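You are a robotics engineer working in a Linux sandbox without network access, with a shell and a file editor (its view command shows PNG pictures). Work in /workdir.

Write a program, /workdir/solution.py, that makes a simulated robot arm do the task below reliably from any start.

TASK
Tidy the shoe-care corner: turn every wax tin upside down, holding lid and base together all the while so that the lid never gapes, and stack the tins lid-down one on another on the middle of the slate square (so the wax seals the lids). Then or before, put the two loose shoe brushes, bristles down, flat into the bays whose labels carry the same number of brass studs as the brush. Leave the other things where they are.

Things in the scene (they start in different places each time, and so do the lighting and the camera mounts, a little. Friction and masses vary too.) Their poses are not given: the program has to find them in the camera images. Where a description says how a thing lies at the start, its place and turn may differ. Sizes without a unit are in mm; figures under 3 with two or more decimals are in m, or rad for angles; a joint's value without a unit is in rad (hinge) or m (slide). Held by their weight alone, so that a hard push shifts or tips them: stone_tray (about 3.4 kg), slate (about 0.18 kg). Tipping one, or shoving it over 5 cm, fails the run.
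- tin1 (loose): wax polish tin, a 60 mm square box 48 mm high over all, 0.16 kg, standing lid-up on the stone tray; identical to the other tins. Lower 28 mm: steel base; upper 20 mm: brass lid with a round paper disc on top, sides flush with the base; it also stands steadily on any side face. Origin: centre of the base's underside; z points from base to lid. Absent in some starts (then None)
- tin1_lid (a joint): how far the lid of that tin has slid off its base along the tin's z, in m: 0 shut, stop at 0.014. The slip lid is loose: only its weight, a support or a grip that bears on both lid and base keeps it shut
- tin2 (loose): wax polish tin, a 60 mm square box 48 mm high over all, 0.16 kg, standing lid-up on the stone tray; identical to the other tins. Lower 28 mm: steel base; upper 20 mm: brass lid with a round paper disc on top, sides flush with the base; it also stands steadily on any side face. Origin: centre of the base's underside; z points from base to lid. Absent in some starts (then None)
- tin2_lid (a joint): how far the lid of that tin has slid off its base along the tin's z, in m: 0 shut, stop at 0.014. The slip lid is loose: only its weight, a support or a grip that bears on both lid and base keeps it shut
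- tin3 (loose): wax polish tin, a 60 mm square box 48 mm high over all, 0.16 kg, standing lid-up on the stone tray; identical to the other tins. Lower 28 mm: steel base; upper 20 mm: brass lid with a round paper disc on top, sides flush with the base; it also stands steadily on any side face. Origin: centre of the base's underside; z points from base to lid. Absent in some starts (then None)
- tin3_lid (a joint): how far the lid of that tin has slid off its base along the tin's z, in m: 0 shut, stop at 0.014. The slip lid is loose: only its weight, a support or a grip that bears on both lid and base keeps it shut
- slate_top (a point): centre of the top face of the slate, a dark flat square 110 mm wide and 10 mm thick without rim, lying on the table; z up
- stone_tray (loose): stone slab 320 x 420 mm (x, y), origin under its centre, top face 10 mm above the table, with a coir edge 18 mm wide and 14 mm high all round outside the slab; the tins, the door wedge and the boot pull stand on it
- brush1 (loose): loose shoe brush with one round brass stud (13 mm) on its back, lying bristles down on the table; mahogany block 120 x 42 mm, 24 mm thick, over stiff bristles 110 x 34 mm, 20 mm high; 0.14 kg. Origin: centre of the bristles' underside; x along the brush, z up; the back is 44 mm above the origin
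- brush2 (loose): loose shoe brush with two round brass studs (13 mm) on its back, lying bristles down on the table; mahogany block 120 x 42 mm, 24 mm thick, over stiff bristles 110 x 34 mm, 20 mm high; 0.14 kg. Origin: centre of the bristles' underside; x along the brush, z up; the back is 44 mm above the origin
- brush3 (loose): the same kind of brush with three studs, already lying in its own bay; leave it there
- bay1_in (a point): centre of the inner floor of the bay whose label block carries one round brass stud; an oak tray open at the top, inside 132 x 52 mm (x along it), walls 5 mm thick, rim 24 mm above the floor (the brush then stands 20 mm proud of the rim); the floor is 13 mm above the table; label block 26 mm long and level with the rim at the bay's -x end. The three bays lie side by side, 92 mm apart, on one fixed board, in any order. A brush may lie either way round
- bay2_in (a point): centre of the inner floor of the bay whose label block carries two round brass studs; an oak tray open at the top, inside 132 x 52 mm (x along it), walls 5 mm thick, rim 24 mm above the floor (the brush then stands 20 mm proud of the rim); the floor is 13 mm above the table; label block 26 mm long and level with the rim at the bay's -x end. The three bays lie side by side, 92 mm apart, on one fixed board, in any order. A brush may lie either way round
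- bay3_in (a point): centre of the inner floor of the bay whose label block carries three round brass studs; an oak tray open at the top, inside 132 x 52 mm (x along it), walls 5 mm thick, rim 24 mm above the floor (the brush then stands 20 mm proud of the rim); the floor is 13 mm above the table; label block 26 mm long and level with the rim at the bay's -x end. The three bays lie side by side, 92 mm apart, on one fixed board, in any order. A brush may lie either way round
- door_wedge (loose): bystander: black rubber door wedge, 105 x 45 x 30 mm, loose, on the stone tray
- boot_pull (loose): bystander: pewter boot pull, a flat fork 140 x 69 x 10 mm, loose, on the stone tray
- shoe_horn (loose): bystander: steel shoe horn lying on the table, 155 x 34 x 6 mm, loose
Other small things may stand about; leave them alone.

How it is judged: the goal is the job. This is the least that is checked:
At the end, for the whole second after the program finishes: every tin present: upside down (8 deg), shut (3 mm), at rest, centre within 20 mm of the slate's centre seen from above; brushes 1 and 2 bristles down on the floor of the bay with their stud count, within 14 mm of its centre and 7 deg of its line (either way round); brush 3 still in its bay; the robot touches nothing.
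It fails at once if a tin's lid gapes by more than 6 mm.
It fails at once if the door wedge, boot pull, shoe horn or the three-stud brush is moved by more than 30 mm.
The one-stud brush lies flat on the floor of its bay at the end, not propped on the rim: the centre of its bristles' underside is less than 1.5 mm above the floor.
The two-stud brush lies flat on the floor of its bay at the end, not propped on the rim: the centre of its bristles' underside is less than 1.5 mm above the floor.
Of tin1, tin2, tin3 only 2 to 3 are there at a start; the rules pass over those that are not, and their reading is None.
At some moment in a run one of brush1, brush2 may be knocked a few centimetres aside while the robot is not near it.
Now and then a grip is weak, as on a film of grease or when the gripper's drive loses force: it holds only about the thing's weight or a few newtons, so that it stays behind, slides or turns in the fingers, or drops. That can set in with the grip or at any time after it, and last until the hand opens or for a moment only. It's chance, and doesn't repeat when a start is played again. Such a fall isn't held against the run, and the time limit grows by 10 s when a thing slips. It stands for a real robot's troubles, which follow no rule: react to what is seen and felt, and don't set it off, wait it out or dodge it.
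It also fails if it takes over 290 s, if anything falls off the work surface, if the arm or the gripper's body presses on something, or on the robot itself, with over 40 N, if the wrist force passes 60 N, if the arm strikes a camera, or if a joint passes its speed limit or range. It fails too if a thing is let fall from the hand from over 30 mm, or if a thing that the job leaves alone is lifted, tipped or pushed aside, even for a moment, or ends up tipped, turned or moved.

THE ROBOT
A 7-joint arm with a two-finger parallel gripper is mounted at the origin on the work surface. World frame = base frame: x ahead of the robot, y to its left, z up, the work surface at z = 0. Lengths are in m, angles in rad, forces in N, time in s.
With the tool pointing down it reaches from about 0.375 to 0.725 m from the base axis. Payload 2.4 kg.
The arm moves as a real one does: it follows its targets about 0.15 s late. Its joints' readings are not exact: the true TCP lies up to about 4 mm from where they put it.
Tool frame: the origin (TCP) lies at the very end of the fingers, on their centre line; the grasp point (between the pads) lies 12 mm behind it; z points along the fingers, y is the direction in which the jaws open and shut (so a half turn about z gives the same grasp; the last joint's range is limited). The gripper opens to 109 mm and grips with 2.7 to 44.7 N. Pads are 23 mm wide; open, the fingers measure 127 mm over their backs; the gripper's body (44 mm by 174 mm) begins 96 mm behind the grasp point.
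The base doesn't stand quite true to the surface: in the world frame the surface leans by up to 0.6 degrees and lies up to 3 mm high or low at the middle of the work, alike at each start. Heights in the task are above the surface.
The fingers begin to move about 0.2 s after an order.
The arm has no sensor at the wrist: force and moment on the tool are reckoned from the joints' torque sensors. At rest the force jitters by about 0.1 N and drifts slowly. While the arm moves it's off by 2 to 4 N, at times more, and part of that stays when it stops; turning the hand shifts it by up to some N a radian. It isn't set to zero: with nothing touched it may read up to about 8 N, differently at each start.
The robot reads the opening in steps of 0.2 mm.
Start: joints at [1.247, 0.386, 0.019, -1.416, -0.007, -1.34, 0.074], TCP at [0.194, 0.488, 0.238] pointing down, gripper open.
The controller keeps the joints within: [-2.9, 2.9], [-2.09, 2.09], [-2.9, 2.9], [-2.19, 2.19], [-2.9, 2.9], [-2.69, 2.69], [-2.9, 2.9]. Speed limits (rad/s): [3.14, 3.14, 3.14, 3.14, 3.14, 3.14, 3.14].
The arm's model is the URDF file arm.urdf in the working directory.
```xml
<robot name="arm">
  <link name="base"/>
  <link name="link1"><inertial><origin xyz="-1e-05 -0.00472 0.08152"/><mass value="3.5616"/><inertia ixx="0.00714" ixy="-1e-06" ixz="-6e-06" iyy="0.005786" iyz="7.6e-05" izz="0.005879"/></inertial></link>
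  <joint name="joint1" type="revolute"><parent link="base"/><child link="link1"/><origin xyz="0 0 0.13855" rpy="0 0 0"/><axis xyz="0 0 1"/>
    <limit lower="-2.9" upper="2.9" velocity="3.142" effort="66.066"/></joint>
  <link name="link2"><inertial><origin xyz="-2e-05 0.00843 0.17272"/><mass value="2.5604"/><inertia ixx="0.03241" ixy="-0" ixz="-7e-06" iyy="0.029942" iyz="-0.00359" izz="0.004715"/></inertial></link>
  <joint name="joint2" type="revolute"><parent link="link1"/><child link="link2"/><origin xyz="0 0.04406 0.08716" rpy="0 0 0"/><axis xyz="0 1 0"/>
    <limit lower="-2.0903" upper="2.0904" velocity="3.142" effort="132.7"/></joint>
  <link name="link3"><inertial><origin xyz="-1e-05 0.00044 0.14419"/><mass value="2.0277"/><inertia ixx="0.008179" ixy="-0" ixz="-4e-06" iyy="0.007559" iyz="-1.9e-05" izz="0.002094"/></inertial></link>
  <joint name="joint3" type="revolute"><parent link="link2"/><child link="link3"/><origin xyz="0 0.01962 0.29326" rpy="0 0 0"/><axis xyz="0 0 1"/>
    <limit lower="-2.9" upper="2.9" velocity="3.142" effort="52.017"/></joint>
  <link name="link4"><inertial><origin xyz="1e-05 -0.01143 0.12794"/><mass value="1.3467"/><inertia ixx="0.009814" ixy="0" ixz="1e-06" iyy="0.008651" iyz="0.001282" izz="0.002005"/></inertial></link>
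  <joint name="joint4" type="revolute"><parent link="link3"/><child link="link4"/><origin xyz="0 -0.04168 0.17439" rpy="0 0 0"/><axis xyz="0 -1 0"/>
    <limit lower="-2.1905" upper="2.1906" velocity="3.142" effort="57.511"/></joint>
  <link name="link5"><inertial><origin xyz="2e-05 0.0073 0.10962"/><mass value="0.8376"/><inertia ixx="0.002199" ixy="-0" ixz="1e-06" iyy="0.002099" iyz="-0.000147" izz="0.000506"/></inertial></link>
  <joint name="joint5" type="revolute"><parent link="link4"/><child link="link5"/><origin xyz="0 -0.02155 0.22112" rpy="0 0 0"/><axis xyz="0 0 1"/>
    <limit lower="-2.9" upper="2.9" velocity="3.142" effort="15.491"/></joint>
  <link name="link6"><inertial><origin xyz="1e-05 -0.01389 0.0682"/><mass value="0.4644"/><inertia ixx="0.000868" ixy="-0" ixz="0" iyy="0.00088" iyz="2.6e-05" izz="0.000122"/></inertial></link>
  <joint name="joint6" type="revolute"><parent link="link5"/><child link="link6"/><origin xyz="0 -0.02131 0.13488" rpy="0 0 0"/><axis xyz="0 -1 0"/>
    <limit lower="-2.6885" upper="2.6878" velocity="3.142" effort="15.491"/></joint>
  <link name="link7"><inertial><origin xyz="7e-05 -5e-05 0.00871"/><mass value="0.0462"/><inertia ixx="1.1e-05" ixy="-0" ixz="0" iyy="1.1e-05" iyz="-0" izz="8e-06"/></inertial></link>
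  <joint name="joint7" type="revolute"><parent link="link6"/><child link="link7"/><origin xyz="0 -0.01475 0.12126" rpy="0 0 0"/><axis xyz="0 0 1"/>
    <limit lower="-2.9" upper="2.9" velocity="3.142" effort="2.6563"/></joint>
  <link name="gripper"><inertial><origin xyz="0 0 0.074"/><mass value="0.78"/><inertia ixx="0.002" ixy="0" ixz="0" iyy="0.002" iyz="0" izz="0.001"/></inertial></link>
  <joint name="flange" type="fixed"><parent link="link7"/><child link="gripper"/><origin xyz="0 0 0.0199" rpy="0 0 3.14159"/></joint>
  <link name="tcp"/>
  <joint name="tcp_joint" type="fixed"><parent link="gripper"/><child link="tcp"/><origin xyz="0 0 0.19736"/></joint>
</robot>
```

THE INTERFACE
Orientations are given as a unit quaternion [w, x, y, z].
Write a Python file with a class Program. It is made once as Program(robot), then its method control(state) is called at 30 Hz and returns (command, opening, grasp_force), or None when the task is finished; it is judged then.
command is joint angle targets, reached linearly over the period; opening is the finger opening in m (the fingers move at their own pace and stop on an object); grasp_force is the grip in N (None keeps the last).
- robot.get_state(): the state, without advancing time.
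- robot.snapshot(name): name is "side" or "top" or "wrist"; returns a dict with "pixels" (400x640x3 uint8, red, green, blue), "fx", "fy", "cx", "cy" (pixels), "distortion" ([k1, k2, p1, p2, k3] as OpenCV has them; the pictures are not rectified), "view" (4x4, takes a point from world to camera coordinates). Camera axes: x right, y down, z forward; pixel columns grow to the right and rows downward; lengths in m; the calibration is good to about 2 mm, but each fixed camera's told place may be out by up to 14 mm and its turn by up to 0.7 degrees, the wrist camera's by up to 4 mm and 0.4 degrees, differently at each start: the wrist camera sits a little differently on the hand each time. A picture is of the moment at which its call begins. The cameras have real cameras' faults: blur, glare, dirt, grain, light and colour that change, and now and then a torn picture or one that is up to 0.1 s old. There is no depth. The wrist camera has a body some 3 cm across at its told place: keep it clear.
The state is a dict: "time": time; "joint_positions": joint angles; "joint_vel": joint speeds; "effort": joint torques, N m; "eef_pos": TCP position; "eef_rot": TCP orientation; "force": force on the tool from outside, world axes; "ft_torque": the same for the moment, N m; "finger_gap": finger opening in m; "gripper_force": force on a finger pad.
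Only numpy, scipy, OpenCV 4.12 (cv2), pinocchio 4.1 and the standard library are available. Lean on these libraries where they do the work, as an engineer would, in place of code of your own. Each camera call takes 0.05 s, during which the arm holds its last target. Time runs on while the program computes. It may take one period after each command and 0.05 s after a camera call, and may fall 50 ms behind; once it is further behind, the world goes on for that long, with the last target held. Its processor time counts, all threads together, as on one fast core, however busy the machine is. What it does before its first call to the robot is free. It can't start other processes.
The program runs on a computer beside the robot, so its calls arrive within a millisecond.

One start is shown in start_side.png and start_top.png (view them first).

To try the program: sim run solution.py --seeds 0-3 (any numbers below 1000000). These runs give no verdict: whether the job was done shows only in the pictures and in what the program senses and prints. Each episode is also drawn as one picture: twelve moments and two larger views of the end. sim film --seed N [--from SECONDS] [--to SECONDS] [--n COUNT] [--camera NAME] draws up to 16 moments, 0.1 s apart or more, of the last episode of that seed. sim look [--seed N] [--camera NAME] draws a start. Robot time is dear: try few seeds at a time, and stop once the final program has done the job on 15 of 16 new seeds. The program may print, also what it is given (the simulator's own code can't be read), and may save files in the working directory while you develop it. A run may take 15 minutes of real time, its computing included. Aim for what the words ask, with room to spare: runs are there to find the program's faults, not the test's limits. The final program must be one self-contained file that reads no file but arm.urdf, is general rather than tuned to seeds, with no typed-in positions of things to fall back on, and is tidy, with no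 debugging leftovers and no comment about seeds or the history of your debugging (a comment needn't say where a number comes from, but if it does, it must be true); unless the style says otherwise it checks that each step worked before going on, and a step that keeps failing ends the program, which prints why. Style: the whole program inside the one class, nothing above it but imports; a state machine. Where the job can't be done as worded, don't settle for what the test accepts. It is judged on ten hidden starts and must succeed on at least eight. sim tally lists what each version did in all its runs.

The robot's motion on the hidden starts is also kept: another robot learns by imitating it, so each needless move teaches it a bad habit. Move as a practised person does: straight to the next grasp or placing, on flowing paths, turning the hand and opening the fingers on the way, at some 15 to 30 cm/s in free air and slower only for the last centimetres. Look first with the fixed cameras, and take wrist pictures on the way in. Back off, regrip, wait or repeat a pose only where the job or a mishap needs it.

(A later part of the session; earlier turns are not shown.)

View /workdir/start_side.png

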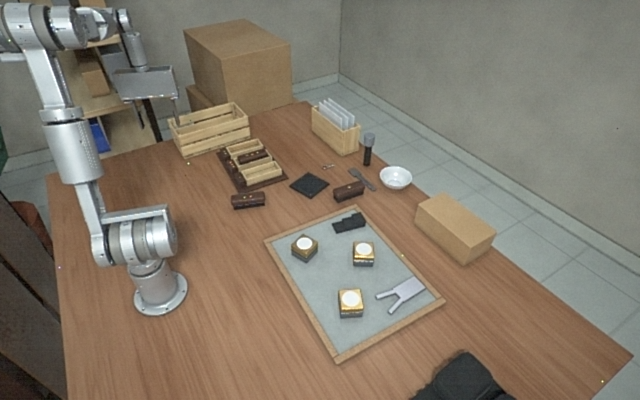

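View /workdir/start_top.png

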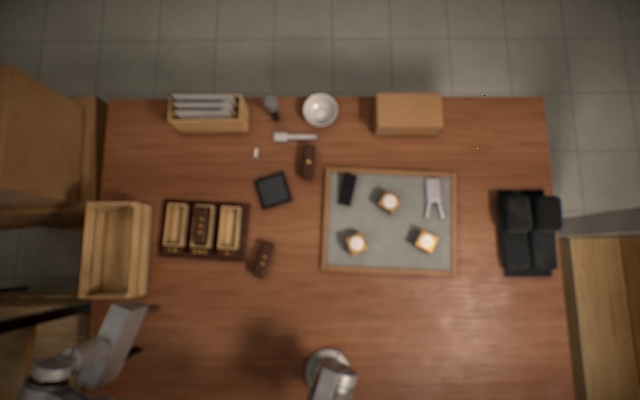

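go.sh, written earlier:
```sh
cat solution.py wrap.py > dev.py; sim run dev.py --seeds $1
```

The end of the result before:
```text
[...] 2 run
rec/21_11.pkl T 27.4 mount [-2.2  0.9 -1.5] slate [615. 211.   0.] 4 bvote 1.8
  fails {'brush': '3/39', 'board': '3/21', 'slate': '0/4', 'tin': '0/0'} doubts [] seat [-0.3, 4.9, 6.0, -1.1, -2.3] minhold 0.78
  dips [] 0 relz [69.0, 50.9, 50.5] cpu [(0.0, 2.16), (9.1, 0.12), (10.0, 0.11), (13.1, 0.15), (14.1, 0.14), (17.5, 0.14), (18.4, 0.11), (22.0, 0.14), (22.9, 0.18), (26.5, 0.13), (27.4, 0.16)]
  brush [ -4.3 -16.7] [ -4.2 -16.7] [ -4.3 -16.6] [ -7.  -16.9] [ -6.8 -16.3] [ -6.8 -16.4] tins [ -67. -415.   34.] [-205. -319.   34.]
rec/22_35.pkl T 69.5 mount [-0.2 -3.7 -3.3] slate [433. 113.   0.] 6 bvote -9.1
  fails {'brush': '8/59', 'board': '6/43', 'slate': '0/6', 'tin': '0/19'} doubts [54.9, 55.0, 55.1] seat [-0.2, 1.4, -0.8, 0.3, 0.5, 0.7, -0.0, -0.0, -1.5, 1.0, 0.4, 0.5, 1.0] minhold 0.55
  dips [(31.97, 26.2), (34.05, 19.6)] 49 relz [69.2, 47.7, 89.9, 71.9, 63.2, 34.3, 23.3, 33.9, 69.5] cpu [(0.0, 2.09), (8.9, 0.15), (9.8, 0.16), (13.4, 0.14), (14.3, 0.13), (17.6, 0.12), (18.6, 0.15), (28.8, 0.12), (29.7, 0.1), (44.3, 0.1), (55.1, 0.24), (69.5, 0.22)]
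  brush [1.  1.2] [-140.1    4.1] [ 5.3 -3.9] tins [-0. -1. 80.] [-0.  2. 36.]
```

```bash
cd /workdir && cat -n solution.py | sed -n 1,480p
```

```bash
cd /workdir && cat -n solution.py | sed -n 481,940p
```

```bash
cd /workdir && cat -n solution.py | sed -n '941,$p'
```

```bash
cd /workdir && cat wrap.py go.sh ed.py show.py summ.py; ls pics | tail -30; sim tally | tail -30
```

```text
     1	import copy
     2	import itertools
     3	from collections import deque
     4	from types import SimpleNamespace
     5	
     6	import cv2
     7	import numpy as np
     8	import pinocchio as pin
     9	from scipy.spatial.transform import Rotation
    10	
    11	
    12	class Program:
    13	    """Tidies the shoe-care corner: the brushes into their bays, then the tins lid-down on the slate.
    14	
    15	    A tin is turned over in two quarter turns, each made by leaning the hand from one side to the
    16	    other with the pads across the seam of lid and base: first onto its side where it stands, then,
    17	    on the way to the slate, onto its lid.
    18	
    19	    Each state is a generator that yields once per control period and returns the next state's name:
    20	
    21	        survey -> choose -> approach -> grasp -> carry -> release -> choose ... -> finish
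    22	        a grip that weakens or slips:          carry -> secure -> carry or release
    23	        a thing that isn't where it should be: -> recover -> choose
    24	
    25	    A hand pose is [x, y, z, heading, lean]: the TCP, the bearing of the hand's camera side, and the
    26	    angle by which the fingers point from straight down towards that bearing.
    27	    """
    28	
    29	    PERIOD = 1 / 30
    30	    WORK_RING = (0.25, 0.76)  # distances from the base between which things are looked for
    31	    GRIP = 35.0
    32	    JOINT_SPEED = 2.0
    33	    LEAN_ON, LEAN_BACK = np.radians(50), np.radians(-40)  # less when the camera hangs below the hand
    34	    UPRIGHT, SIDEWAYS, LID_DOWN = 0.0, np.pi / 2, np.pi  # a tin's pitch
    35	    BAY_PITCH, BAY_FLOOR, LABEL_X = 0.092, 0.013, -0.084
    36	    HOVER = 0.105
    37	    MAX_FAILURES = 5
    38	
    39	    STUD_TONE = np.array([[2.0, -0.45, 0.7]])  # the blend of tones in which brass stands out from mahogany
    40	    TABLE, STONE, COIR, SLATE = (165, 112, 78), (158, 158, 152), (185, 140, 95), (50, 53, 58)
    41	    MAHOGANY, WALNUT, BRISTLE = (100, 66, 54), (78, 54, 45), (40, 38, 36)
    42	    OAK, OAK_FLOOR = (222, 182, 125), (175, 138, 92)
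    43	    BRASS, PAPER, STEEL = (205, 163, 70), (228, 226, 222), (100, 99, 100)
    44	
    45	    def __init__(self, robot):
    46	        cv2.setNumThreads(1)
    47	        self.model = pin.buildModelFromUrdf("arm.urdf")
    48	        self.data = self.model.createData()
    49	        self.tcp = self.model.getFrameId("tcp")
    50	        self.limits = self.model.lowerPositionLimit + 0.05, self.model.upperPositionLimit - 0.05
    51	        self.limits[1][3] = -0.25  # The elbow never straightens.
    52	        self.build_shapes()
    53	        self.robot = robot
    54	        self.state = robot.get_state()
    55	        self.joints = np.array(self.state["joint_positions"])
    56	        tool = self.tool_pose(self.state)
    57	        self.origin = np.r_[tool[:3, 3], np.arctan2(tool[1, 0], tool[0, 0]), 0.0]
    58	        self.moves, self.clock, self.haste = [], 0.0, 0.0
    59	        self.opening = self.state["finger_gap"]
    60	        self.mount_shift = np.zeros(3)
    61	        self.brushes, self.tins, self.job, self.hold = [], [], None, None
    62	        self.forces, self.final_checks = deque(maxlen=15), 0
    63	        self.states = {
    64	            "survey": self.survey, "choose": self.choose, "approach": self.approach, "grasp": self.grasp,
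    65	            "carry": self.carry, "secure": self.secure, "release": self.release, "recover": self.recover,
    66	            "finish": self.finish,
    67	        }
    68	        self.activity = self.survey()
    69	
    70	    def control(self, state):
    71	        self.state = state
    72	        self.forces.append(state["force"])
    73	        if self.hold and not self.firm():
    74	            self.hold.sagged = -self.tool_pose(state)[2, [0, 2]]  # The way down, in the tool's x and z.
    75	        while True:
    76	            try:
    77	                next(self.activity)
    78	                return self.advance(), self.opening, self.GRIP
    79	            except StopIteration as end:
    80	                if end.value is None:
    81	                    return None
    82	                self.activity = self.states[end.value]()
    83	
    84	    # ------------------------------------------------------------------ states
    85	
    86	    def survey(self):
    87	        """Find everything with the fixed cameras, and the wrist camera's place on the hand."""
    88	        shot, pixels = self.still("wrist")
    89	        self.camera = np.linalg.inv(shot["view"] @ self.tool_pose(self.state))
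    90	        shift, share = self.fit_pads(shot, pixels, self.state)
    91	        if share > 0.6:
    92	            self.mount_shift = shift
    93	        for _ in range(3):
    94	            self.camera_shifts = np.zeros((2, 2))
    95	            pics = self.fixed_pictures()
    96	            if self.find_fixtures(pics):
    97	                pics = self.first_pictures = [self.shifted(*pair) for pair in zip(pics, self.camera_shifts)]
    98	                self.tins = [self.thing("tin", at, 0.034) for score, at, _ in self.find_tins(pics) if score > 0.3]
    99	                self.brushes = [self.thing("brush", at) for score, at, _ in self.find_brushes(pics, 2) if score > 0.2]
   100	                if len(self.tins) >= 2 and len(self.brushes) == 2:
   101	                    return "choose"
   102	            yield
   103	        return self.give_up("the fixed cameras don't show the tray, slate, board, tins and brushes")
   104	
   105	    def choose(self):
   106	        """Take the next thing and plan its grasp. Brushes go first, while no stack stands in the way."""
   107	        brushes = [b for b in self.brushes if not b.done]
   108	        tins = [t for t in self.tins if not t.done]
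   109	        begun = [t for t in brushes + tins if self.job and t is self.job.thing]
   110	        if not brushes and not tins:
   111	            return "finish"
   112	        if begun:
   113	            thing = begun[0]
   114	        elif brushes:
   115	            # The way to the further brush leads past the board, which has to be looked at.
   116	            thing = max(brushes, key=lambda b: np.linalg.norm(b.at[:2] - self.goal()[:2]))
   117	        else:
   118	            thing = min(tins, key=lambda t: np.linalg.norm(t.at[:2] - self.slate.at[:2]))
   119	        if thing.failures >= self.MAX_FAILURES:
   120	            return self.give_up(f"a {thing.kind} could not be put in its place in {thing.failures} tries")
   121	        self.job = self.plan_brush(thing) if thing.kind == "brush" else self.plan_tin(thing)
   122	        if self.job is None:
   123	            return self.give_up(f"a {thing.kind} lies where the hand can't get at it")
   124	        return "approach"
   125	        yield
   126	
   127	    def approach(self):
   128	        """Fly to the grasp, steering by wrist pictures; the last stretch needs the thing in sight."""
   129	        job, thing = self.job, self.job.thing
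   130	        self.opening = job.width + 0.026
   131	        grasp, here = self.grasp_pose(), self.goal()
   132	        thing.sightings.clear()
   133	        if self.straddles(grasp):
   134	            end = self.glide(grasp - here)
   135	            yield from self.wait_until(end - 0.45)
   136	            trouble = yield from self.steer(np.zeros(5), 2, end - 0.3, end + 0.8)
   137	        else:
   138	            back = self.way_in(grasp)
   139	            near, setoff = 0.046 if thing.kind == "tin" else 0.034, self.clock
   140	            if not self.board.sightings:  # The first flight curves over the board, to read its labels.
   141	                over = self.apply(self.pose_of(self.board), np.array([-0.04, 0.0, 0.23]))
   142	                setoff += 0.55 * (self.glide(np.r_[over, grasp[3], 0.0] - here) - setoff)
   143	            arrival = self.travel(grasp + self.HOVER * back, setoff)
   144	            end = self.glide((near - self.HOVER) * back, 0.85, arrival - 0.45)
   145	            trouble = yield from self.steer(near * back, 2, end - 0.4, end + 1.0)
   146	            if not trouble:
   147	                end = self.glide(-near * back, 0.8)
   148	                trouble = yield from self.steer(np.zeros(5), 0, end - 0.35, end)
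   149	        while not trouble and self.clock < self.end_of_moves() - 0.05:
   150	            yield
   151	            trouble = self.bumped()
   152	        return self.mishap(trouble, "recover") if trouble else "grasp"
   153	
   154	    def grasp(self):
   155	        """Close the fingers and check that they hold the thing firmly, at its width and at the right place."""
   156	        job, thing, start = self.job, self.job.thing, self.state["time"]
   157	        self.opening, pressing = 0.0, 0
   158	        while not self.firm() and pressing < 4 and self.state["time"] < start + 1.0:
   159	            yield
   160	            pressing += self.state["finger_gap"] < job.width + 0.001
   161	        pic = yield from self.look()
   162	        grip = np.linalg.inv(pic.tool) @ self.pose_of(thing)
   163	        grip[1, 3] = 0.0
   164	        grip[:3, :3] = (self.hand_frame([0, 0, 0, job.quarter, job.lean])[:3, :3].T
   165	                        @ self.frame(pitch=thing.pitch)[:3, :3])
   166	        self.hold = SimpleNamespace(grip=grip, slip=np.zeros(3), gap=self.state["finger_gap"],
   167	                                    taken_at=self.measured(), weak=False, stops=0, sagged=None)
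   168	        shift = self.seat_hold(pic)
   169	        fits = abs(self.hold.gap - job.width) < 0.004 and abs(shift) < 0.007
   170	        if fits and self.firm():
   171	            return "carry"
   172	        self.hold = None
   173	        yield from self.open_fingers()
   174	        return self.mishap("was not gripped well", "choose" if fits else "recover")
   175	
   176	    def carry(self):
   177	        """Take the thing to its place, watching it in the hand, and lower it until it is felt to touch."""
   178	        job, thing, hold, above = self.job, self.job.thing, self.hold, np.array([0, 0, 0.005, 0, 0])
   179	        if job.place == "bay":
   180	            if self.slot_for(thing) is None:
   181	                yield from self.read_labels()
   182	            job.slot = self.slot_for(thing)
   183	            if job.slot is None:
   184	                job.place = "spot"
   185	                self.mishap("has studs that could not be matched to a label", None)
   186	        self.travel(self.place_pose() + above)
   187	        rest, doubts, slack = 5, 0, 0
   188	        while self.clock < self.end_of_moves() - 0.2 and not self.bumped():
   189	            yield
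   190	            rest -= 1
   191	            if self.dropped():
   192	                return self.lost_hold()
   193	            slack = 0 if self.firm() or hold.weak else slack + 1
   194	            if hold.stops < 4 and (doubts >= 2 or slack >= (1 if self.barely_lifted() else 5)):
   195	                return "secure"
   196	            if rest > 0 or self.clock > self.end_of_moves() - 0.3:
   197	                continue
   198	            pic = yield from self.look()
   199	            doubts = 0 if self.follow_hold(pic) else doubts + 1
   200	            rest = 1 if doubts == 1 else 4
   201	            if job.place == "bay" and self.in_view(self.board):
   202	                self.sight(pic, self.board)
   203	            self.nudge(self.place_pose() + above)
   204	        touched = yield from self.lower()
   205	        if self.dropped():
   206	            return self.lost_hold()
   207	        if self.firm() and not touched:
   208	            self.mishap("was lowered without its support being felt", None)
   209	        return "release"
   210	
   211	    def secure(self):
   212	        """The grip has weakened or the thing has shifted: stop and look, then go on or set it down."""
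   213	        job, hold = self.job, self.hold
   214	        hold.stops += 1
   215	        low, before = self.barely_lifted(), hold.slip
   216	        self.halt(self.measured() if low else None)
   217	        for look in range(3):
   218	            pic = yield from self.look()
   219	            if self.dropped():
   220	                return self.lost_hold()
   221	            if (self.follow_hold(pic) or self.refit_hold(pic)) and (look or self.firm()):
   222	                break
   223	        if self.firm() and np.linalg.norm((hold.slip - before) * [1, 1, 0.03]) < 0.003:
   224	            return "carry"
   225	        if not hold.weak:
   226	            self.mishap("shifted in the fingers" if self.firm() else "is held too weakly", None)
   227	        hold.weak = not self.firm()
   228	        if not low:
   229	            self.choose_way_down()
   230	            return "carry"
   231	        end = self.glide(hold.taken_at - self.goal(), 0.3)
   232	        while self.clock < end + 0.1 and self.force_rise()[2] < 4.0:
   233	            yield
   234	        self.halt(self.measured())
   235	        self.hold = None
   236	        yield from self.open_fingers()
   237	        job.thing.known = True
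   238	        return "choose"
   239	
   240	    def release(self):
   241	        """Let go, and check with the wrist camera that the thing stands where it was meant to."""
   242	        job, thing = self.job, self.job.thing
   243	        self.settle(thing, self.tool_pose(self.state) @ self.held_pose())
   244	        if job.place != "stack":
   245	            thing.at[2] = self.destination()[1] + self.centre_height(thing.kind, thing.pitch)
   246	        self.hold = None
   247	        yield from self.open_fingers()
   248	        if job.place == "spot":
   249	            return "choose"
   250	        for _ in range(3):
   251	            pic = yield from self.look()
   252	            if job.place == "bay":
   253	                self.sight(pic, self.board)
   254	            if self.sight(pic, thing) and self.in_place(thing):
   255	                thing.done = True
   256	                return "choose"
   257	        return self.mishap("is not seen in its place", "recover")
   258	
   259	    def recover(self):
   260	        """Look from above for a thing that has fallen or moved, and find how it lies now."""
   261	        thing = self.job.thing
   262	        self.halt()
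   263	        if self.opening == 0.0:
   264	            yield from self.open_fingers()
   265	        for attempt in range(3):
   266	            if attempt and not self.find_stray(thing):
   267	                continue
   268	            self.travel(self.viewpoint(thing, 0.16 + 0.03 * attempt))
   269	            yield from self.wait_until(self.clock + 0.6)
   270	            self.opening = 0.109
   271	            yield from self.wait_until(self.end_of_moves() + 0.1)
   272	            for _ in range(2):
   273	                pic = yield from self.look()
   274	                if not self.identify(pic, thing):
   275	                    continue
   276	                if thing.kind == "brush" and self.on_board(thing.at[:2], 0.06):
   277	                    yield from self.gauge_height(thing, pic)
   278	                # A brush is only known to lie flat in its bay when the hand has put it there.
   279	                thing.done = thing.kind == "tin" and self.in_place(thing)
   280	                return "choose"
   281	        return self.give_up(f"a {thing.kind} can't be found again in a pose that the hand can deal with")
   282	
   283	    def finish(self):
   284	        """Lift the hand clear and check with the fixed cameras that nothing is left lying about."""
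   285	        self.glide(np.array([0, 0, 0.075, 0, 0]))
   286	        yield from self.wait_until(self.end_of_moves() + 0.1)
   287	        pics = self.fixed_pictures(1)
   288	        left = [at for score, at, _ in self.find_tins(pics) if score > 0.4]
   289	        self.final_checks += 1
   290	        if left and self.final_checks > 2:
   291	            return self.give_up("a tin still seems to stand on the tray")
   292	        if left:
   293	            self.tins += [self.thing("tin", at, 0.034) for at in left]
   294	            return "choose"
   295	        print(f"Done: {len(self.tins)} tins stacked lid-down, both brushes in their bays.")
   296	        return None
   297	
   298	    @staticmethod
   299	    def give_up(reason):
   300	        print(f"Stopped: {reason}.")
   301	
   302	    def mishap(self, what, following):
   303	        thing = self.job.thing
   304	        thing.failures += 1
   305	        print(f"{self.state['time']:.1f} s: the {thing.kind} {what}.")
   306	        return following
   307	
   308	    # --------------------------------------------------------- parts of states
   309	
   310	    def steer(self, offset, sightings, until, deadline):
   311	        """Keep the path's end at offset from the grasp pose, until a time and a number of sightings.
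   312	
   313	        Returns what went wrong, if anything.
   314	        """
   315	        thing, rest = self.job.thing, 0
   316	        while self.clock < until or len(thing.sightings) < sightings:
   317	            if self.clock > deadline:
   318	                return "is not in sight"
   319	            if self.bumped():
   320	                return self.bumped()
   321	            wanted = [thing]
   322	            if abs(self.board.vote) < 1.5 and thing.kind == "brush":
   323	                wanted.append(self.board)
   324	            if not any(t.done for t in self.tins):
   325	                wanted.append(self.slate)
   326	            wanted, rest = [t for t in wanted if self.in_view(t)], rest - 1
   327	            if rest > 0 or not wanted:
   328	                yield
   329	                continue
   330	            rest = 5
   331	            pic = yield from self.look()
   332	            for other in wanted[:2]:
   333	                self.sight(pic, other)
   334	            self.nudge(self.grasp_pose() + offset)
   335	        return None
   336	
   337	    def open_fingers(self):
   338	        self.opening, start = self.job.width + 0.026, self.state["time"]
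   339	        while self.state["finger_gap"] < self.job.width + 0.012 and self.state["time"] < start + 1.5:
   340	            yield
   341	
   342	    def lower(self):
   343	        """Creep down until the upward force rises; a weak grip passes on little of it. Returns whether it did."""
   344	        start, depth, touched = self.clock, 0.0, False
   345	        while depth < (0.02 if self.firm() else 0.012) and not self.dropped():
   346	            touched = self.force_rise()[2] > 4.0 or self.bumped()
   347	            if touched:
   348	                break
   349	            aside = np.linalg.norm(self.measured()[:2] - self.goal()[:2])
   350	            if aside < 0.002 or self.job.place != "bay" or self.clock > start + 0.8:
   351	                step = 0.02 * min(1.0, (self.clock - start) / 0.2) * self.PERIOD
   352	                self.origin[2] -= step
   353	                depth += step
   354	            yield
   355	        self.halt(np.r_[self.current()[:2], self.measured()[2], self.current()[3:]])
   356	        return touched
   357	
   358	    def force_rise(self):
   359	        return self.forces[-1] - np.median(list(self.forces)[:-3] or list(self.forces), axis=0)
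   360	
   361	    def bumped(self):
   362	        if np.linalg.norm(self.force_rise()) < 12.0:
   363	            return None
   364	        self.halt(self.measured())
   365	        return "was reached for, but the hand met something"
   366	
   367	    def firm(self):
   368	        return self.state["gripper_force"] > 0.7 * self.GRIP
   369	
   370	    def barely_lifted(self):
   371	        change = self.measured() - self.hold.taken_at
   372	        return np.linalg.norm(change[:3]) < 0.012 and np.abs(change[3:]).max() < 0.2
   373	
   374	    def dropped(self):
   375	        return self.state["finger_gap"] < self.hold.gap - 0.006
   376	
   377	    def lost_hold(self):
   378	        thing = self.job.thing
   379	        thing.at[:2] = (self.tool_pose(self.state) @ self.held_pose())[:2, 3]
   380	        self.hold = None
   381	        return self.mishap("slipped out of the fingers", "recover")
   382	
   383	    def choose_way_down(self):
   384	        """After a slip, go on if the thing can still be set down as meant, and is held firmly or nearly there.
   385	
   386	        Otherwise it goes back to where it came from, onto the face that is nearest to being down.
   387	        """
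   388	        job = self.job
   389	        here, goal = self.state["eef_pos"], self.place_pose()
   390	        onward = np.linalg.norm(goal[:2] - here[:2]) < np.linalg.norm(job.thing.at[:2] - here[:2])
   391	        if (self.firm() or onward and job.place != "spot") and self.can_set_down(goal):
   392	            return
   393	        job.place, job.end_heading = "spot", self.current()[3]
   394	        options = []
   395	        for turns in (-1, 0, 1, 2) if job.thing.kind == "tin" else (0,):
   396	            job.end_lean = job.lean - turns * np.pi / 2
   397	            goal = self.place_pose()
   398	            options.append((not self.can_set_down(goal), abs(goal[4] - self.current()[4]), job.end_lean))
   399	        job.end_lean = min(options)[2]
   400	
   401	    def can_set_down(self, goal):
   402	        tips = self.apply(self.hand_frame(goal), np.array([[0.0115, 0, 0], [-0.0115, 0, 0]]))
   403	        return -0.85 < goal[4] < 1.0 and tips[:, 2].min() > self.destination()[1] + 0.002
   404	
   405	    def read_labels(self):
   406	        """Carry the brush in front of the board, where the wrist camera has the labels in view."""
   407	        xy = self.apply(self.pose_of(self.board), np.array([-0.12, 0, 0]))[:2]
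   408	        self.travel(np.r_[xy, 0.20, self.job.end_heading, 0.0])
   409	        yield from self.wait_until(self.end_of_moves())
   410	        for _ in range(4):
   411	            pic = yield from self.look()
   412	            self.sight(pic, self.board)
   413	            self.count_brush_studs(pic, self.job.thing, self.tool_pose(self.state) @ self.held_pose())
   414	
   415	    def gauge_height(self, brush, first):
   416	        """Find how high a brush lies on the board, from the rays to its studs in two pictures."""
   417	        back = np.array([0, 0, 0.045])
   418	        rays = [(first.eye, brush.at[:3] + back - first.eye)]
   419	        self.glide(np.r_[0.07 * first.tool[:2, 1], 0, 0, 0])
   420	        yield from self.wait_until(self.end_of_moves() + 0.2)
   421	        pic = yield from self.look()
   422	        if self.identify(pic, brush):
   423	            rays.append((pic.eye, brush.at[:3] + back - pic.eye))
   424	            a, b = np.linalg.lstsq(np.c_[rays[0][1], -rays[1][1]], rays[1][0] - rays[0][0])[0]
   425	            point = (rays[0][0] + a * rays[0][1] + rays[1][0] + b * rays[1][1]) / 2 - back
   426	            if -0.006 < point[2] < 0.065:
   427	                brush.at[:3] = point
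   428	
   429	    def settle(self, thing, pose):
   430	        """Note how a thing lies that is let go at pose."""
   431	        thing.sightings.clear()
   432	        thing.known = True
   433	        if thing.kind == "tin":
   434	            thing.pitch = round(np.arccos(np.clip(pose[2, 2], -1, 1)) / self.SIDEWAYS) * self.SIDEWAYS
   435	        axis = pose[:, 2] if thing.pitch == self.SIDEWAYS else pose[:, 0]
   436	        thing.at = np.r_[pose[:3, 3], np.arctan2(axis[1], axis[0])]
   437	
   438	    def in_place(self, thing):
   439	        if thing.kind == "tin":
   440	            height = thing.at[2] - 0.024 - self.stack_top()
   441	            return (thing.pitch == self.LID_DOWN and abs(height) < 0.012
   442	                    and np.linalg.norm(thing.at[:2] - self.slate.at[:2]) < 0.012)
   443	        slot = self.slot_for(thing)
   444	        if slot is None:
   445	            return False
   446	        offset = self.apply(np.linalg.inv(self.bay_pose(slot)), thing.at[:3])
   447	        turn = self.wrap(thing.at[3] - self.board.at[3], np.pi)
   448	        return abs(offset[0]) < 0.0055 and abs(offset[1]) < 0.0042 and offset[2] < 0.008 and abs(turn) < 0.1
   449	
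   450	    # ---------------------------------------------------------------- planning
   451	
   452	    def bay_pose(self, slot):
   453	        return self.pose_of(self.board) @ self.frame(y=slot * self.BAY_PITCH, z=self.BAY_FLOOR)
   454	
   455	    def label_pose(self, slot, board=None):
   456	        return self.frame(*(self.board.at if board is None else board)) @ self.frame(self.LABEL_X, slot * self.BAY_PITCH)
   457	
   458	    def free_slots(self):
   459	        return [slot for slot in (-1, 0, 1) if slot != self.taken_slot]
   460	
   461	    def slot_for(self, brush):
   462	        """The brush's bay, or None while the studs are in doubt. A positive vote means one stud."""
   463	        vote = brush.vote - sum(b.vote for b in self.brushes if b is not brush)
   464	        if min(abs(vote), abs(self.board.vote)) < 0.25:
   465	            return None
   466	        return self.free_slots()[int(vote * self.board.vote < 0)]
   467	
   468	    def stack_top(self):
   469	        return self.slate.at[2] + 0.010 + 0.048 * sum(t.done for t in self.tins)
   470	
   471	    def support(self, xy):
   472	        """The height of what a thing at xy stands on."""
   473	        turn = self.frame(yaw=self.slate.at[3])[:2, :2]
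   474	        on_slate = np.abs((xy - self.slate.at[:2]) @ turn).max() < 0.055
   475	        return 0.010 if on_slate or self.on_tray(xy, 0.018) else 0.0
   476	
   477	    def destination(self):
   478	        """The x, y at which the held thing is to stand, and the height of its support there."""
   479	        job = self.job
   480	        if job.place == "bay":
```

```text
   481	            floor = self.bay_pose(job.slot)[:3, 3]
   482	            return floor[:2], floor[2]
   483	        if job.place == "stack":
   484	            return self.slate.at[:2], self.stack_top()
   485	        return job.spot, self.support(job.spot)
   486	
   487	    def centre_height(self, kind, pitch):
   488	        """How far a thing's origin lies above its support."""
   489	        return 0.0 if kind == "brush" else 0.030 if pitch == self.SIDEWAYS else 0.024
   490	
   491	    def grasp_pose(self, job=None):
   492	        job = job or self.job
   493	        heading = job.heading + self.wrap(job.thing.at[3] + job.quarter - job.heading)
   494	        offset = [job.tip[0] * np.cos(heading), job.tip[0] * np.sin(heading), job.tip[1]]
   495	        return np.r_[job.thing.at[:3] + offset, heading, job.lean]
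   496	
   497	    @staticmethod
   498	    def way_in(grasp):
   499	        """The hand's offset from a grasp per metre of height above it: a line that keeps the thing in view."""
   500	        slant = 0.6 * grasp[4]
   501	        return np.array([-slant * np.cos(grasp[3]), -slant * np.sin(grasp[3]), 1, 0, -2.5 * grasp[4]])
   502	
   503	    def straddles(self, grasp):
   504	        """Whether the fingers already stand about the thing as they do at the grasp, whatever their lean."""
   505	        change = grasp - self.goal()
   506	        return np.linalg.norm(change[:3]) < 0.035 and abs(change[3]) < 0.1
   507	
   508	    def held_pose(self, slip=None):
   509	        """The held thing's pose in the tool frame; slip is its shift along x and z and its turn about y."""
   510	        slip = self.hold.slip if slip is None else slip
   511	        pose = self.hold.grip.copy()
   512	        pose[:3, :3] = self.frame(pitch=slip[2])[:3, :3] @ pose[:3, :3]
   513	        pose[:3, 3] += [slip[0], 0, slip[1]]
   514	        return pose
   515	
   516	    def place_pose(self):
   517	        """The hand pose that puts the held thing level on its destination."""
   518	        job, held = self.job, self.held_pose()
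   519	        heading = job.end_heading
   520	        if job.place == "bay":
   521	            heading += self.wrap(self.board.at[3] - heading, np.pi)
   522	        pose = np.array([0, 0, 0, heading, job.end_lean - self.hold.slip[2]])
   523	        placed = self.hand_frame(pose) @ held
   524	        xy, floor = self.destination()
   525	        pitch = self.SIDEWAYS if abs(placed[2, 2]) < 0.5 else self.UPRIGHT
   526	        pose[:3] = np.r_[xy, floor + self.centre_height(job.thing.kind, pitch)] - placed[:3, 3]
   527	        return pose
   528	
   529	    def headings(self, yaw, step, xy):
   530	        """The headings yaw + k * step that the last joint allows at xy."""
   531	        bearing = np.arctan2(xy[1], xy[0])
   532	        return [h for h in yaw + step * np.arange(-8, 9) if abs(h - bearing) < 2.7]
   533	
   534	    def viewpoint(self, thing, height):
   535	        """A hand pose near the present one from which the wrist camera sees the place of a thing."""
   536	        lean, options = -0.2 if thing.kind == "tin" else 0.0, []
   537	        for heading in self.headings(self.goal()[3], np.pi / 6, thing.at):
   538	            pose = np.array([0, 0, thing.at[2] + height, heading, lean])
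   539	            camera = self.hand_frame(pose) @ self.camera
   540	            aim = camera[:3, 3] + camera[:3, 2] * (thing.at[2] - camera[2, 3]) / camera[2, 2]
   541	            pose[:2] = thing.at[:2] - aim[:2]
   542	            pose[:2] *= np.clip(np.linalg.norm(pose[:2]), 0.39, 0.70) / np.linalg.norm(pose[:2])
   543	            options.append((self.route_cost([pose], thing, 0.083, {}), pose))
   544	        return min(options, key=lambda o: o[0])[1]
   545	
   546	    def route_cost(self, poses, thing, width, cache):
   547	        """Joint travel through hand poses, plus penalties for awkward postures and tight places."""
   548	        cost, last = np.abs(np.diff([self.goal()[3]] + [pose[3] for pose in poses])).sum(), self.joints
   549	        for pose in poses:
   550	            key = tuple(np.round(pose, 3))
   551	            if key not in cache:
   552	                joints = self.posture(pose)
   553	                tight = self.shortfall(pose[None], self.hand_points(width + 0.026)[0], thing, unknown=True)[0]
   554	                cache[key] = joints, 80 * max(tight + 0.015, 0)
   555	            joints, penalty = cache[key]
   556	            if joints is None:
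   557	                return np.inf
   558	            awkward = max(joints[5] + 0.6, 0) + max(joints[3] + 0.7, 0) + max(-1.95 - joints[3], 0)
   559	            cost += np.linalg.norm((joints - last) * [1.5, 1.5, 1, 1, 1, 1, 0.6]) + 5 * awkward + penalty
   560	            last = joints
   561	        return cost
   562	
   563	    def plan_brush(self, brush):
   564	        spot, options, cache = brush.home if self.on_board(brush.at[:2]) else brush.at[:2].copy(), [], {}
   565	        for heading in self.headings(brush.at[3], np.pi, brush.at):
   566	            for end in self.headings(self.board.at[3], np.pi, self.board.at):
   567	                job = SimpleNamespace(thing=brush, width=0.042, tip=(0.0, 0.033), lean=0.0, end_lean=0.0, place="bay",
   568	                                      heading=heading, quarter=heading - brush.at[3], end_heading=end, spot=spot)
   569	                poses = [self.grasp_pose(job), np.r_[self.board.at[:2], 0.045, end, 0.0]]
   570	                options.append((self.route_cost(poses, brush, job.width, cache), job))
   571	        return self.cheapest(options)
   572	
   573	    def plan_tin(self, tin):
   574	        """The tin's next transfer, chosen with a view to the rest of its way to the stack.
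   575	
   576	        tip is the TCP's offset from the tin's centre, along the heading and upward. It lays the pads
   577	        across the seam and keeps the fingertips off the ground both before and after the turn.
   578	        """
   579	        on, back, quarter = self.LEAN_ON, self.LEAN_BACK, np.pi / 2
   580	        if tin.pitch == self.UPRIGHT:
   581	            ways = [(0.0, quarter, on - less, back - less, (0.007, -0.005), "spot") for less in (0.0, 0.15)]
   582	        elif tin.pitch == self.SIDEWAYS:
   583	            ways = [(0.0, 2 * np.pi, on, back, (0.010, -0.008), "stack"),
   584	                    (np.pi, 2 * np.pi, back, on, (-0.008, -0.008), "stack"),
   585	                    (0.0, 2 * np.pi, 0.0, 0.0, (0.004, -0.010), "spot"),
   586	                    (np.pi, 2 * np.pi, 0.0, 0.0, (-0.004, -0.010), "spot")]
   587	        else:
   588	            ways = [(0.0, quarter, 0.0, 0.0, (0.0, -0.015), "stack")]
   589	        stack = np.r_[self.slate.at[:2], self.stack_top() + 0.016]
   590	        stack_headings = self.headings(self.slate.at[3], quarter, stack)
   591	        spot, options, cache = self.free_spot(tin), [], {}
   592	        for offset, step, lean, end_lean, tip, place in ways:
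   593	            for heading in self.headings(tin.at[3] + offset, step, tin.at):
   594	                job = SimpleNamespace(thing=tin, width=0.060, tip=tip, lean=lean, end_lean=end_lean, place=place,
   595	                                      heading=heading, quarter=heading - tin.at[3], spot=spot)
   596	                grasp = self.grasp_pose(job)
   597	                if place == "stack":
   598	                    routes = [(end, [np.r_[stack, end, end_lean]]) for end in stack_headings]
   599	                else:
   600	                    routes = []
   601	                    for end in heading + np.radians([0, -10, 10, -20, 20, -30, 30, -45, 45, -60, 60, -90, 90]):
   602	                        first, last = (back, on) if offset else (on, back)
   603	                        final = min(stack_headings, key=lambda h: abs(h - end))
   604	                        routes.append((end, [np.r_[spot, 0.032, end, end_lean], np.r_[spot, 0.032, end, first],
   605	                                             np.r_[stack, final, last]]))
   606	                for end, poses in routes:
   607	                    poses = [grasp] + poses
   608	                    if not self.straddles(grasp):
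   609	                        poses.insert(0, grasp + self.HOVER * self.way_in(grasp))
   610	                    cost = self.route_cost(poses, tin, job.width, cache)
   611	                    cost += 2.0 * (place == "spot") + 1.5 * (not self.straddles(grasp)) + 6.0 * max(back - end_lean, 0)
   612	                    options.append((cost, SimpleNamespace(**vars(job), end_heading=end)))
   613	        return self.cheapest(options)
   614	
   615	    @staticmethod
   616	    def cheapest(options):
   617	        cost, job = min(options, key=lambda o: o[0], default=(np.inf, None))
   618	        return job if np.isfinite(cost) else None
   619	
   620	    def free_spot(self, tin):
   621	        """Where to turn a tin: where it stands, or if it has left the tray, the nearest free place there."""
   622	        if self.on_tray(tin.at[:2], -0.04):
   623	            return tin.at[:2].copy()
   624	        return min((t.home for t in self.tins if t.done or t is tin), key=lambda xy: np.linalg.norm(xy - tin.at[:2]))
   625	
   626	    def hand_points(self, gap):
   627	        """Points on the outside of the hand's body and camera, and on the fingertips, in the tool frame."""
   628	        body = [(x, y, z) for x in (-0.022, 0.022) for y in np.linspace(-0.087, 0.087, 5) for z in (-0.108, -0.15, -0.19)]
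   629	        camera = [(0.101, 0.017, -0.176), (0.084, 0.017, -0.158), (0.098, 0.017, -0.162)]
   630	        tips = [(x, side * (gap / 2 + 0.009), 0.0) for x in (-0.0115, 0.0115) for side in (-1, 1)]
   631	        return np.array(body + camera), np.array(tips)
   632	
   633	    def obstacles(self, ignored):
   634	        """Upright cylinders (x, y, radius, top) about the known things."""
   635	        rows = [(*self.bay_pose(slot)[:2, 3], 0.095, 0.037) for slot in (-1, 0, 1)]
   636	        bars = [(self.bay_pose(self.taken_slot), 0.044), (self.frame(*self.wedge[:2], 0.010, self.wedge[2]), 0.030)]
   637	        bars += [(self.pose_of(b), 0.044) for b in self.brushes if b is not ignored]
   638	        for pose, height in bars:
   639	            rows += [(*(pose @ [x, 0, 0, 1])[:2], 0.030, pose[2, 3] + height) for x in (-0.04, 0.0, 0.04)]
   640	        rows += [(*t.at[:2], 0.043, t.at[2] + self.centre_height("tin", t.pitch)) for t in self.tins if t is not ignored]
   641	        return np.array(rows)
   642	
   643	    def shortfall(self, poses, points, ignored, unknown=False):
   644	        """How much higher the hand would have to be at each pose to keep points of it above everything."""
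   645	        world = np.array([self.apply(self.hand_frame(pose), points) for pose in poses])
   646	        xy, things = world[..., :2], self.obstacles(ignored)
   647	        over = np.linalg.norm(xy[:, :, None] - things[:, :2], axis=3) < things[:, 2] + 0.015
   648	        top = np.where(over, things[:, 3], 0.012).max(2)
   649	        if unknown:  # What stands beyond the surveyed things may be tall.
   650	            known = (self.on_tray(xy, 0.04) | (np.linalg.norm(xy, axis=2) < 0.62)
   651	                     | (np.linalg.norm(xy - self.slate.at[:2], axis=2) < 0.2))
   652	            top = np.where(known, top, np.maximum(top, 0.11))
   653	        return (top - world[..., 2]).max(1)
   654	
   655	    # ------------------------------------------------------------------ motion
   656	
   657	    def hand_frame(self, pose):
   658	        return self.frame(*pose[:4], -pose[4], np.pi)
   659	
   660	    def solve(self, pose, joints):
   661	        """Joint angles for a hand pose, near the given ones, and the error left.
   662	
   663	        The spare joint swings the elbow with the hand's sideways lean, which eases the wrist.
   664	        """
   665	        target, joints = pin.SE3(self.hand_frame(pose)), joints.copy()
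   666	        joints[2] = 0.45 * np.sin(pose[4]) * np.sin(pose[3] - np.arctan2(pose[1], pose[0]))
   667	        for _ in range(15):
   668	            pin.framesForwardKinematics(self.model, self.data, joints)
   669	            error = pin.log6(self.data.oMf[self.tcp].actInv(target)).vector
   670	            if np.abs(error).max() < 2e-5:
   671	                break
   672	            jacobian = pin.computeFrameJacobian(self.model, self.data, joints, self.tcp, pin.LOCAL)
   673	            jacobian[:, 2] = 0
   674	            step = jacobian.T @ np.linalg.solve(jacobian @ jacobian.T + 1e-5 * np.eye(6), error)
   675	            joints += step / max(1.0, np.abs(step).max() / 0.5)
   676	            joints = np.clip(joints, *self.limits)
   677	        return joints, np.abs(error).max()
   678	
   679	    def posture(self, pose):
   680	        """The elbow-up joint angles for a hand pose, or None if it is out of reach."""
   681	        wrist = self.apply(self.hand_frame(pose), np.array([0, 0, -0.34]))
   682	        bearing = np.arctan2(wrist[1], wrist[0])
   683	        joints, error = self.solve(pose, np.array([bearing, 0.6, 0, -1.4, 0, -1.2, bearing - pose[3]]))
   684	        return joints if error < 1e-3 and joints[5] < -0.25 and joints[3] < -0.45 and abs(joints[6]) < 2.75 else None
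   685	
   686	    def current(self, clock=None):
   687	        """The commanded pose: the sum of overlapping smooth moves, which makes one flowing path."""
   688	        clock = self.clock if clock is None else clock
   689	        return self.origin + sum(change * (1 - np.cos(np.pi * min(max((clock - start) / duration, 0), 1))) / 2
   690	                                 for change, start, duration in self.moves)
   691	
   692	    def goal(self):
   693	        return self.current(np.inf)
   694	
   695	    def end_of_moves(self):
   696	        return max([self.clock] + [start + duration for _, start, duration in self.moves])
   697	
   698	    def advance(self):
   699	        """The next joint targets. The path's clock slows down where a joint would be too fast."""
   700	        step, self.haste = self.PERIOD + self.haste, 0.0
   701	        joints, _ = self.solve(self.current(self.clock + step), self.joints)
   702	        limit = self.JOINT_SPEED * step
   703	        excess = np.abs(joints - self.joints).max() / limit
   704	        if excess > 1:
   705	            step /= excess
   706	            joints, _ = self.solve(self.current(self.clock + step), self.joints)
   707	        self.joints = self.joints + np.clip(joints - self.joints, -1.1 * limit, 1.1 * limit)
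   708	        self.clock += step
   709	        self.origin = self.origin + sum(m[0] for m in self.moves if m[1] + m[2] <= self.clock)
   710	        self.moves = [m for m in self.moves if m[1] + m[2] > self.clock]
   711	        return self.joints
   712	
   713	    @staticmethod
   714	    def duration(change):
   715	        return 0.35 + max(np.linalg.norm(change[:3]) / 0.24, np.hypot(0.8 * change[3], change[4]) / 1.2)
   716	
   717	    def glide(self, change, duration=None, start=None):
   718	        """Add a move to the path. Returns the time at which it ends."""
   719	        duration = duration or self.duration(change)
   720	        start = self.clock if start is None else max(start, self.clock)
   721	        self.moves.append((change, start, duration))
   722	        return start + duration
   723	
   724	    def nudge(self, goal):
   725	        """Bend the path so that it ends at goal."""
   726	        change = goal - self.goal()
   727	        if np.abs(change).max() > 1e-4:
   728	            self.glide(change, max(self.duration(change) - 0.05, 0.5 * (self.end_of_moves() - self.clock)))
   729	
   730	    def halt(self, pose=None):
   731	        """Drop the rest of the path, and stay at pose or at the pose last commanded."""
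   732	        self.origin, self.moves = self.current() if pose is None else pose, []
   733	
   734	    def measured(self):
   735	        """The hand pose that the joints' readings give."""
   736	        tool, heading = self.tool_pose(self.state), self.current()[3]
   737	        heading += self.wrap(np.arctan2(tool[0, 1], -tool[1, 1]) - heading)
   738	        return np.r_[tool[:3, 3], heading, np.arcsin(tool[2, 0])]
   739	
   740	    def wait_until(self, clock):
   741	        while self.clock < clock:
   742	            yield
   743	
   744	    def travel(self, goal, setoff=0.0):
   745	        """Rise, cross and sink to goal, overlapping the three as far as the things below allow.
   746	
   747	        Returns the time at which the crossing ends.
   748	        """
   749	        start, setoff = self.goal(), max(setoff, self.clock)
   750	        points, ignored = np.vstack(self.hand_points(max(self.opening, self.state["finger_gap"]))), None
   751	        if self.hold:
   752	            ignored = self.job.thing
   753	            corners = self.corners[ignored.kind]
   754	            points = np.vstack([points, self.apply(self.held_pose(), corners)])
   755	        across = (goal - start) * [1, 1, 0, 1, 1]
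   756	        length = np.linalg.norm(across[:2]) + 0.04 * np.abs(across[3:]).sum()
   757	        phase = np.linspace(0, 1, 41)
   758	        part = (1 - np.cos(np.pi * phase)) / 2
   759	        needed = start[2] + self.shortfall(start + part[:, None] * across, points, ignored)
   760	        needed += min(0.016, 0.005 + 0.1 * np.linalg.norm(across[:2]))
   761	        needed[np.minimum(part, 1 - part) * length < 0.002] = -1.0
   762	        top = max(needed.max(), start[2], goal[2])
   763	        cross_time, up = self.duration(across), np.array([0, 0, 1.0, 0, 0])
   764	
   765	        def lead(low, high, times, ease=1.0):
   766	            """The time of a rise from low to high, and how far it must be ahead of the crossing."""
   767	            time = ease * self.duration((high - low) * up)
   768	            if needed.max() <= low:
   769	                time = max(time, cross_time)
   770	            share = np.clip((needed - low) / max(high - low, 1e-6), 0, 1)
   771	            return time, max(0.0, np.max(time * np.arccos(1 - 2 * share) / np.pi - times))
   772	
   773	        # Height that is needed only late is gained on the way.
   774	        early = max(needed[:22].max(), start[2])
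   775	        share = np.clip((needed - early) / max(top - early, 1e-6), 1e-9, 1)
   776	        climb_time = min(cross_time, np.min((phase * cross_time * np.pi / np.arccos(1 - 2 * share))[22:]))
   777	        if climb_time < self.duration((top - early) * up):
   778	            early = top
   779	        rise_time, delay = lead(start[2], early, phase * cross_time)
   780	        sink_time, linger = lead(goal[2], top, (1 - phase) * cross_time, 1.3 if self.hold else 1.0)
   781	        self.glide((early - start[2]) * up, rise_time, setoff)
   782	        self.glide((top - early) * up, climb_time, setoff + delay)
   783	        arrival = self.glide(across, cross_time, setoff + delay)
   784	        self.glide((goal[2] - top) * up, sink_time, arrival + linger - sink_time)
   785	        return arrival
   786	
   787	    # ------------------------------------------------------------ wrist camera
   788	
   789	    def look(self):
   790	        """Take a wrist picture. The path runs ahead before and after it, to make up for the held target."""
   791	        self.haste = 0.025
   792	        yield
   793	        shot, state = self.robot.snapshot("wrist"), self.state
   794	        self.haste = 0.025
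   795	        tool = np.linalg.inv(self.camera @ shot["view"])
   796	        view = shot["view"] @ tool @ self.frame(*self.mount_shift) @ np.linalg.inv(tool)
   797	        pic = self.picture(shot, cv2.medianBlur(shot["pixels"], 3), view)
   798	        pic.tool = tool
   799	        pic.twist = pin.computeFrameJacobian(self.model, self.data, np.array(state["joint_positions"]), self.tcp,
   800	                                             pin.LOCAL_WORLD_ALIGNED) @ state["joint_vel"]
   801	        for side in (-1, 1):
   802	            finger = self.walls(0.025, 0.010, -0.09, 0.0, None, y=side * (state["finger_gap"] / 2 + 0.005))
   803	            self.cover(pic, finger, tool, 4)
   804	        return pic
   805	
   806	    def in_view(self, thing):
   807	        """Whether the wrist camera points at a thing now."""
   808	        point = thing.at[:3] + ([0, 0, 0.04] if thing.kind in ("brush", "board") else 0)
   809	        x, y, z = self.apply(np.linalg.inv(self.tool_pose(self.state) @ self.camera), point)
   810	        slack = 0.07 if thing.kind == "board" else 0.0
   811	        return z < 0.5 and abs(x) < 0.45 * z + slack and abs(y) < 0.31 * z + slack
   812	
   813	    def sight(self, pic, thing):
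   814	        """Measure a thing in a wrist picture and merge that with the earlier sightings."""
   815	        kind, centre = thing.kind, thing.at[:2]
   816	        if kind == "board":
   817	            pic = self.shifted(pic, np.zeros(2))
   818	            self.cover(pic, self.brush_faces(1)[-2:], self.bay_pose(self.taken_slot), 2)
   819	            for brush in self.brushes:
   820	                if self.hold and brush is self.job.thing:
   821	                    self.cover(pic, self.brush_faces(1), pic.tool @ self.held_pose(), 5)
   822	                elif brush.known:
   823	                    self.cover(pic, self.brush_faces(1)[-2:], self.pose_of(brush), 2)
   824	        if kind == "brush":
   825	            guesses = self.spot_brush(pic, thing, thing.at[2], 0.025 if thing.known else 0.08, not thing.known)
   826	        else:
   827	            guesses = [(thing.at[[0, 1, 3]], self.edges_of(thing))] * thing.known
   828	            if not thing.known or kind == "tin":
   829	                faces = self.board_faces([self.taken_slot]) if kind == "board" else self.faces[kind]
   830	                yaws = thing.at[3] + np.radians((-6, 0, 6) if kind == "tin" and not thing.known else (0,))
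   831	                ground = self.ground(centre) if kind == "tin" else self.TABLE
   832	                score, guess = self.best_match(pic, faces, self.frame(z=thing.at[2], pitch=thing.pitch), yaws, centre,
   833	                                               0.021 if thing.known else 0.036, 0.003, ground)
   834	                guesses += [(guess, self.edges_of(thing))] * (score > 0.3)
   835	        drift = np.linalg.norm(pic.twist[:3] + np.cross(pic.twist[3:], thing.at[:3] - pic.tool[:3, 3]))
   836	        distance = np.linalg.norm(pic.eye - thing.at[:3])
   837	        stride = max(1.0, (0.3 + 2.5 * drift) / distance)
   838	        fits = [self.fit_thing(pic, edges, np.r_[g[:2], thing.at[2], g[2]], thing.pitch, stride) for g, edges in guesses]
   839	        if kind == "tin":
   840	            fits = [f for f in fits if self.lid_agrees(pic, self.frame(*f[0], thing.pitch))]
   841	        at, share, count = max(fits, key=lambda f: f[1], default=(None, 0.0, 0))
   842	        if share < (0.45 if kind == "brush" and thing.known else 0.55) or count < (45 if kind == "board" else 18):
   843	            return False
   844	        thing.sightings.append((at, (0.5 + 15 * max(distance - 0.2, 0) + 15 * drift) ** -2))
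   845	        self.merge(thing)
   846	        if kind == "brush":
   847	            self.count_brush_studs(pic, thing, self.frame(*at))
   848	        elif kind == "board":
   849	            first, second = (self.stud_vote(pic, self.label_faces, self.label_pose(slot, at), 0.038)
   850	                             for slot in self.free_slots())
   851	            thing.vote += first - second
   852	        return True
   853	
   854	    def ground(self, xy):
   855	        return self.STONE if self.on_tray(xy) else self.SLATE if self.support(xy) else self.TABLE
   856	
   857	    def lid_agrees(self, pic, pose):
   858	        """Whether the brass is where pose has it. A lid underneath is in shadow and may show no colour."""
   859	        return self.lid_contrast(pic, pose) > (-0.1 if pose[2, 2] < -0.8 else 0.12)
   860	
   861	    def lid_contrast(self, pic, pose):
   862	        """How much yellower the picture is on the brass of a tin at pose than on its steel and paper."""
   863	        samples = {True: [], False: []}
   864	        for corners, colour in self.faces["tin"]:
   865	            p = self.apply(pose, corners)
   866	            middle, normal = p.mean(0), np.cross(p[1] - p[0], p[2] - p[1])
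   867	            if normal @ (pic.eye - middle) > 0.15 * np.linalg.norm(normal) * np.linalg.norm(pic.eye - middle):
   868	                brass = colour[0] > 2 * colour[2]
   869	                share = 0.8 if colour == self.BRASS else 0.55
   870	                samples[brass] += [middle + share * f * (p - middle) for f in (1.0, 0.9)]
   871	        yellows = []
   872	        for points in samples.values():
   873	            uv = self.project(pic, np.vstack(points or [pic.eye])[None]).astype(np.float32)
   874	            shown = ~self.unseen(pic, uv)
   875	            if not points or not shown.any():
   876	                return 0.0
   877	            yellows.append(np.median(self.tones(cv2.remap(pic.pixels, uv, None, cv2.INTER_LINEAR))[..., 2][shown]))
   878	        return yellows[0] - yellows[1]
   879	
   880	    def spot_brush(self, pic, brush, z, reach, off_board):
   881	        """Look for a brush by its studs. Returns x, y, yaw and the edge model for each possible stud count."""
   882	        cell, centre = 0.002, brush.at[:2]
   883	        stud = self.plate(0.022, 0.022, 0.044, self.MAHOGANY) + self.brush_studs(1)
   884	        scores = self.search(pic, stud, self.frame(z=z), [0.0], centre, reach, cell, self.MAHOGANY, 0.0,
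   885	                             self.STUD_TONE).ravel()
   886	        xy = self.grid(centre, reach, cell).reshape(-1, 2)
   887	        if off_board:
   888	            scores = scores * ~self.on_board(xy)
   889	        first = scores.argmax()
   890	        if scores[first] < 0.5:
   891	            return []
   892	        partners = scores * (np.abs(np.linalg.norm(xy - xy[first], axis=1) - 0.022) < 0.004)
   893	        ways = []
   894	        if brush.vote > -0.5:
   895	            ways.append((1, xy[first], np.radians(range(0, 180, 6))))
   896	        if brush.vote < 0.5 and partners.max() > 0.3:
   897	            step = xy[partners.argmax()] - xy[first]
   898	            ways.append((2, xy[first] + step / 2, np.arctan2(step[1], step[0]) + np.radians([-8, -4, 0, 4, 8])))
   899	        guesses = []
   900	        for count, middle, yaws in ways:
   901	            yaw = max(yaws, key=lambda a: self.side_contrast(pic, self.frame(*middle, z, a)))
   902	            guesses.append((np.r_[middle, brush.at[3] + self.wrap(yaw - brush.at[3], np.pi)], self.edges["brush", count]))
   903	        return guesses
   904	
   905	    def side_contrast(self, pic, pose):
   906	        """How steadily the tones change across the two long sides of a brush at pose."""
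   907	        x, y = np.meshgrid(np.linspace(-0.055, 0.055, 23), [-0.0245, -0.0175, 0.0175, 0.0245])
   908	        uv = self.project(pic, self.apply(pose, np.dstack([x, y, 0 * x + 0.037]))).astype(np.float32)
   909	        tones = self.tones(cv2.remap(pic.pixels, uv, None, cv2.INTER_LINEAR))
   910	        shown = ~self.unseen(pic, uv)
   911	        steps = (tones[[0, 3]] - tones[[1, 2]]) * (shown[[0, 3]] & shown[[1, 2]])[..., None]
   912	        return np.sqrt(np.linalg.norm(np.clip(steps, -0.3, 0.3).mean(1), axis=1)).sum()
   913	
   914	    def fit_thing(self, pic, edges, at, pitch, stride=1.0):
   915	        """Fit x, y and yaw at a given height, coarsely and then finely. A blurred picture needs a longer stride."""
   916	        z, found = at[2], at[[0, 1, 3]]
   917	        for factor in (2.5, 1.5, 1.0):
   918	            found, share, count = self.fit_edges(pic, edges, lambda p: self.frame(p[0], p[1], z, p[2], pitch), found,
   919	                                                 [0.004, 0.004, 0.08], 8, factor * stride)
   920	        return np.insert(found, 2, z), share, count
   921	
   922	    def merge(self, thing):
   923	        """A thing is at the weighted median of its best sightings, which passes over stale and torn pictures."""
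   924	        best = sorted(thing.sightings, key=lambda s: s[1])[-5:]
   925	        values, weights = np.array([s[0] for s in best]), np.array([s[1] for s in best])
   926	        at = np.quantile(values, 0.5, axis=0, weights=weights, method="inverted_cdf")
   927	        agree = np.linalg.norm(values[:, :2] - at[:2], axis=1) < 0.003
   928	        if agree.any():
   929	            at = np.average(values[agree], axis=0, weights=weights[agree])
   930	        thing.at = at
   931	        thing.known |= thing.kind != "brush"  # A loose brush may be knocked aside.
   932	
   933	    def stud_vote(self, pic, faces_for, pose, z):
   934	        """By how much one stud fits the picture better than two do; zero if they are out of sight."""
   935	        around = self.apply(pose, np.array([[[x, y, z] for x in (-0.012, 0.012) for y in (-0.012, 0.012)]]))
   936	        if self.unseen(pic, self.project(pic, around)).any():
   937	            return 0.0
   938	        yaw = np.arctan2(pose[1, 0], pose[0, 0])
   939	        one, two = (self.search(pic, faces_for(count), self.frame(z=pose[2, 3]), [yaw], pose[:2, 3], 0.004, 0.001,
   940	                                self.MAHOGANY, 0.0, self.STUD_TONE).max() for count in (1, 2))
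```

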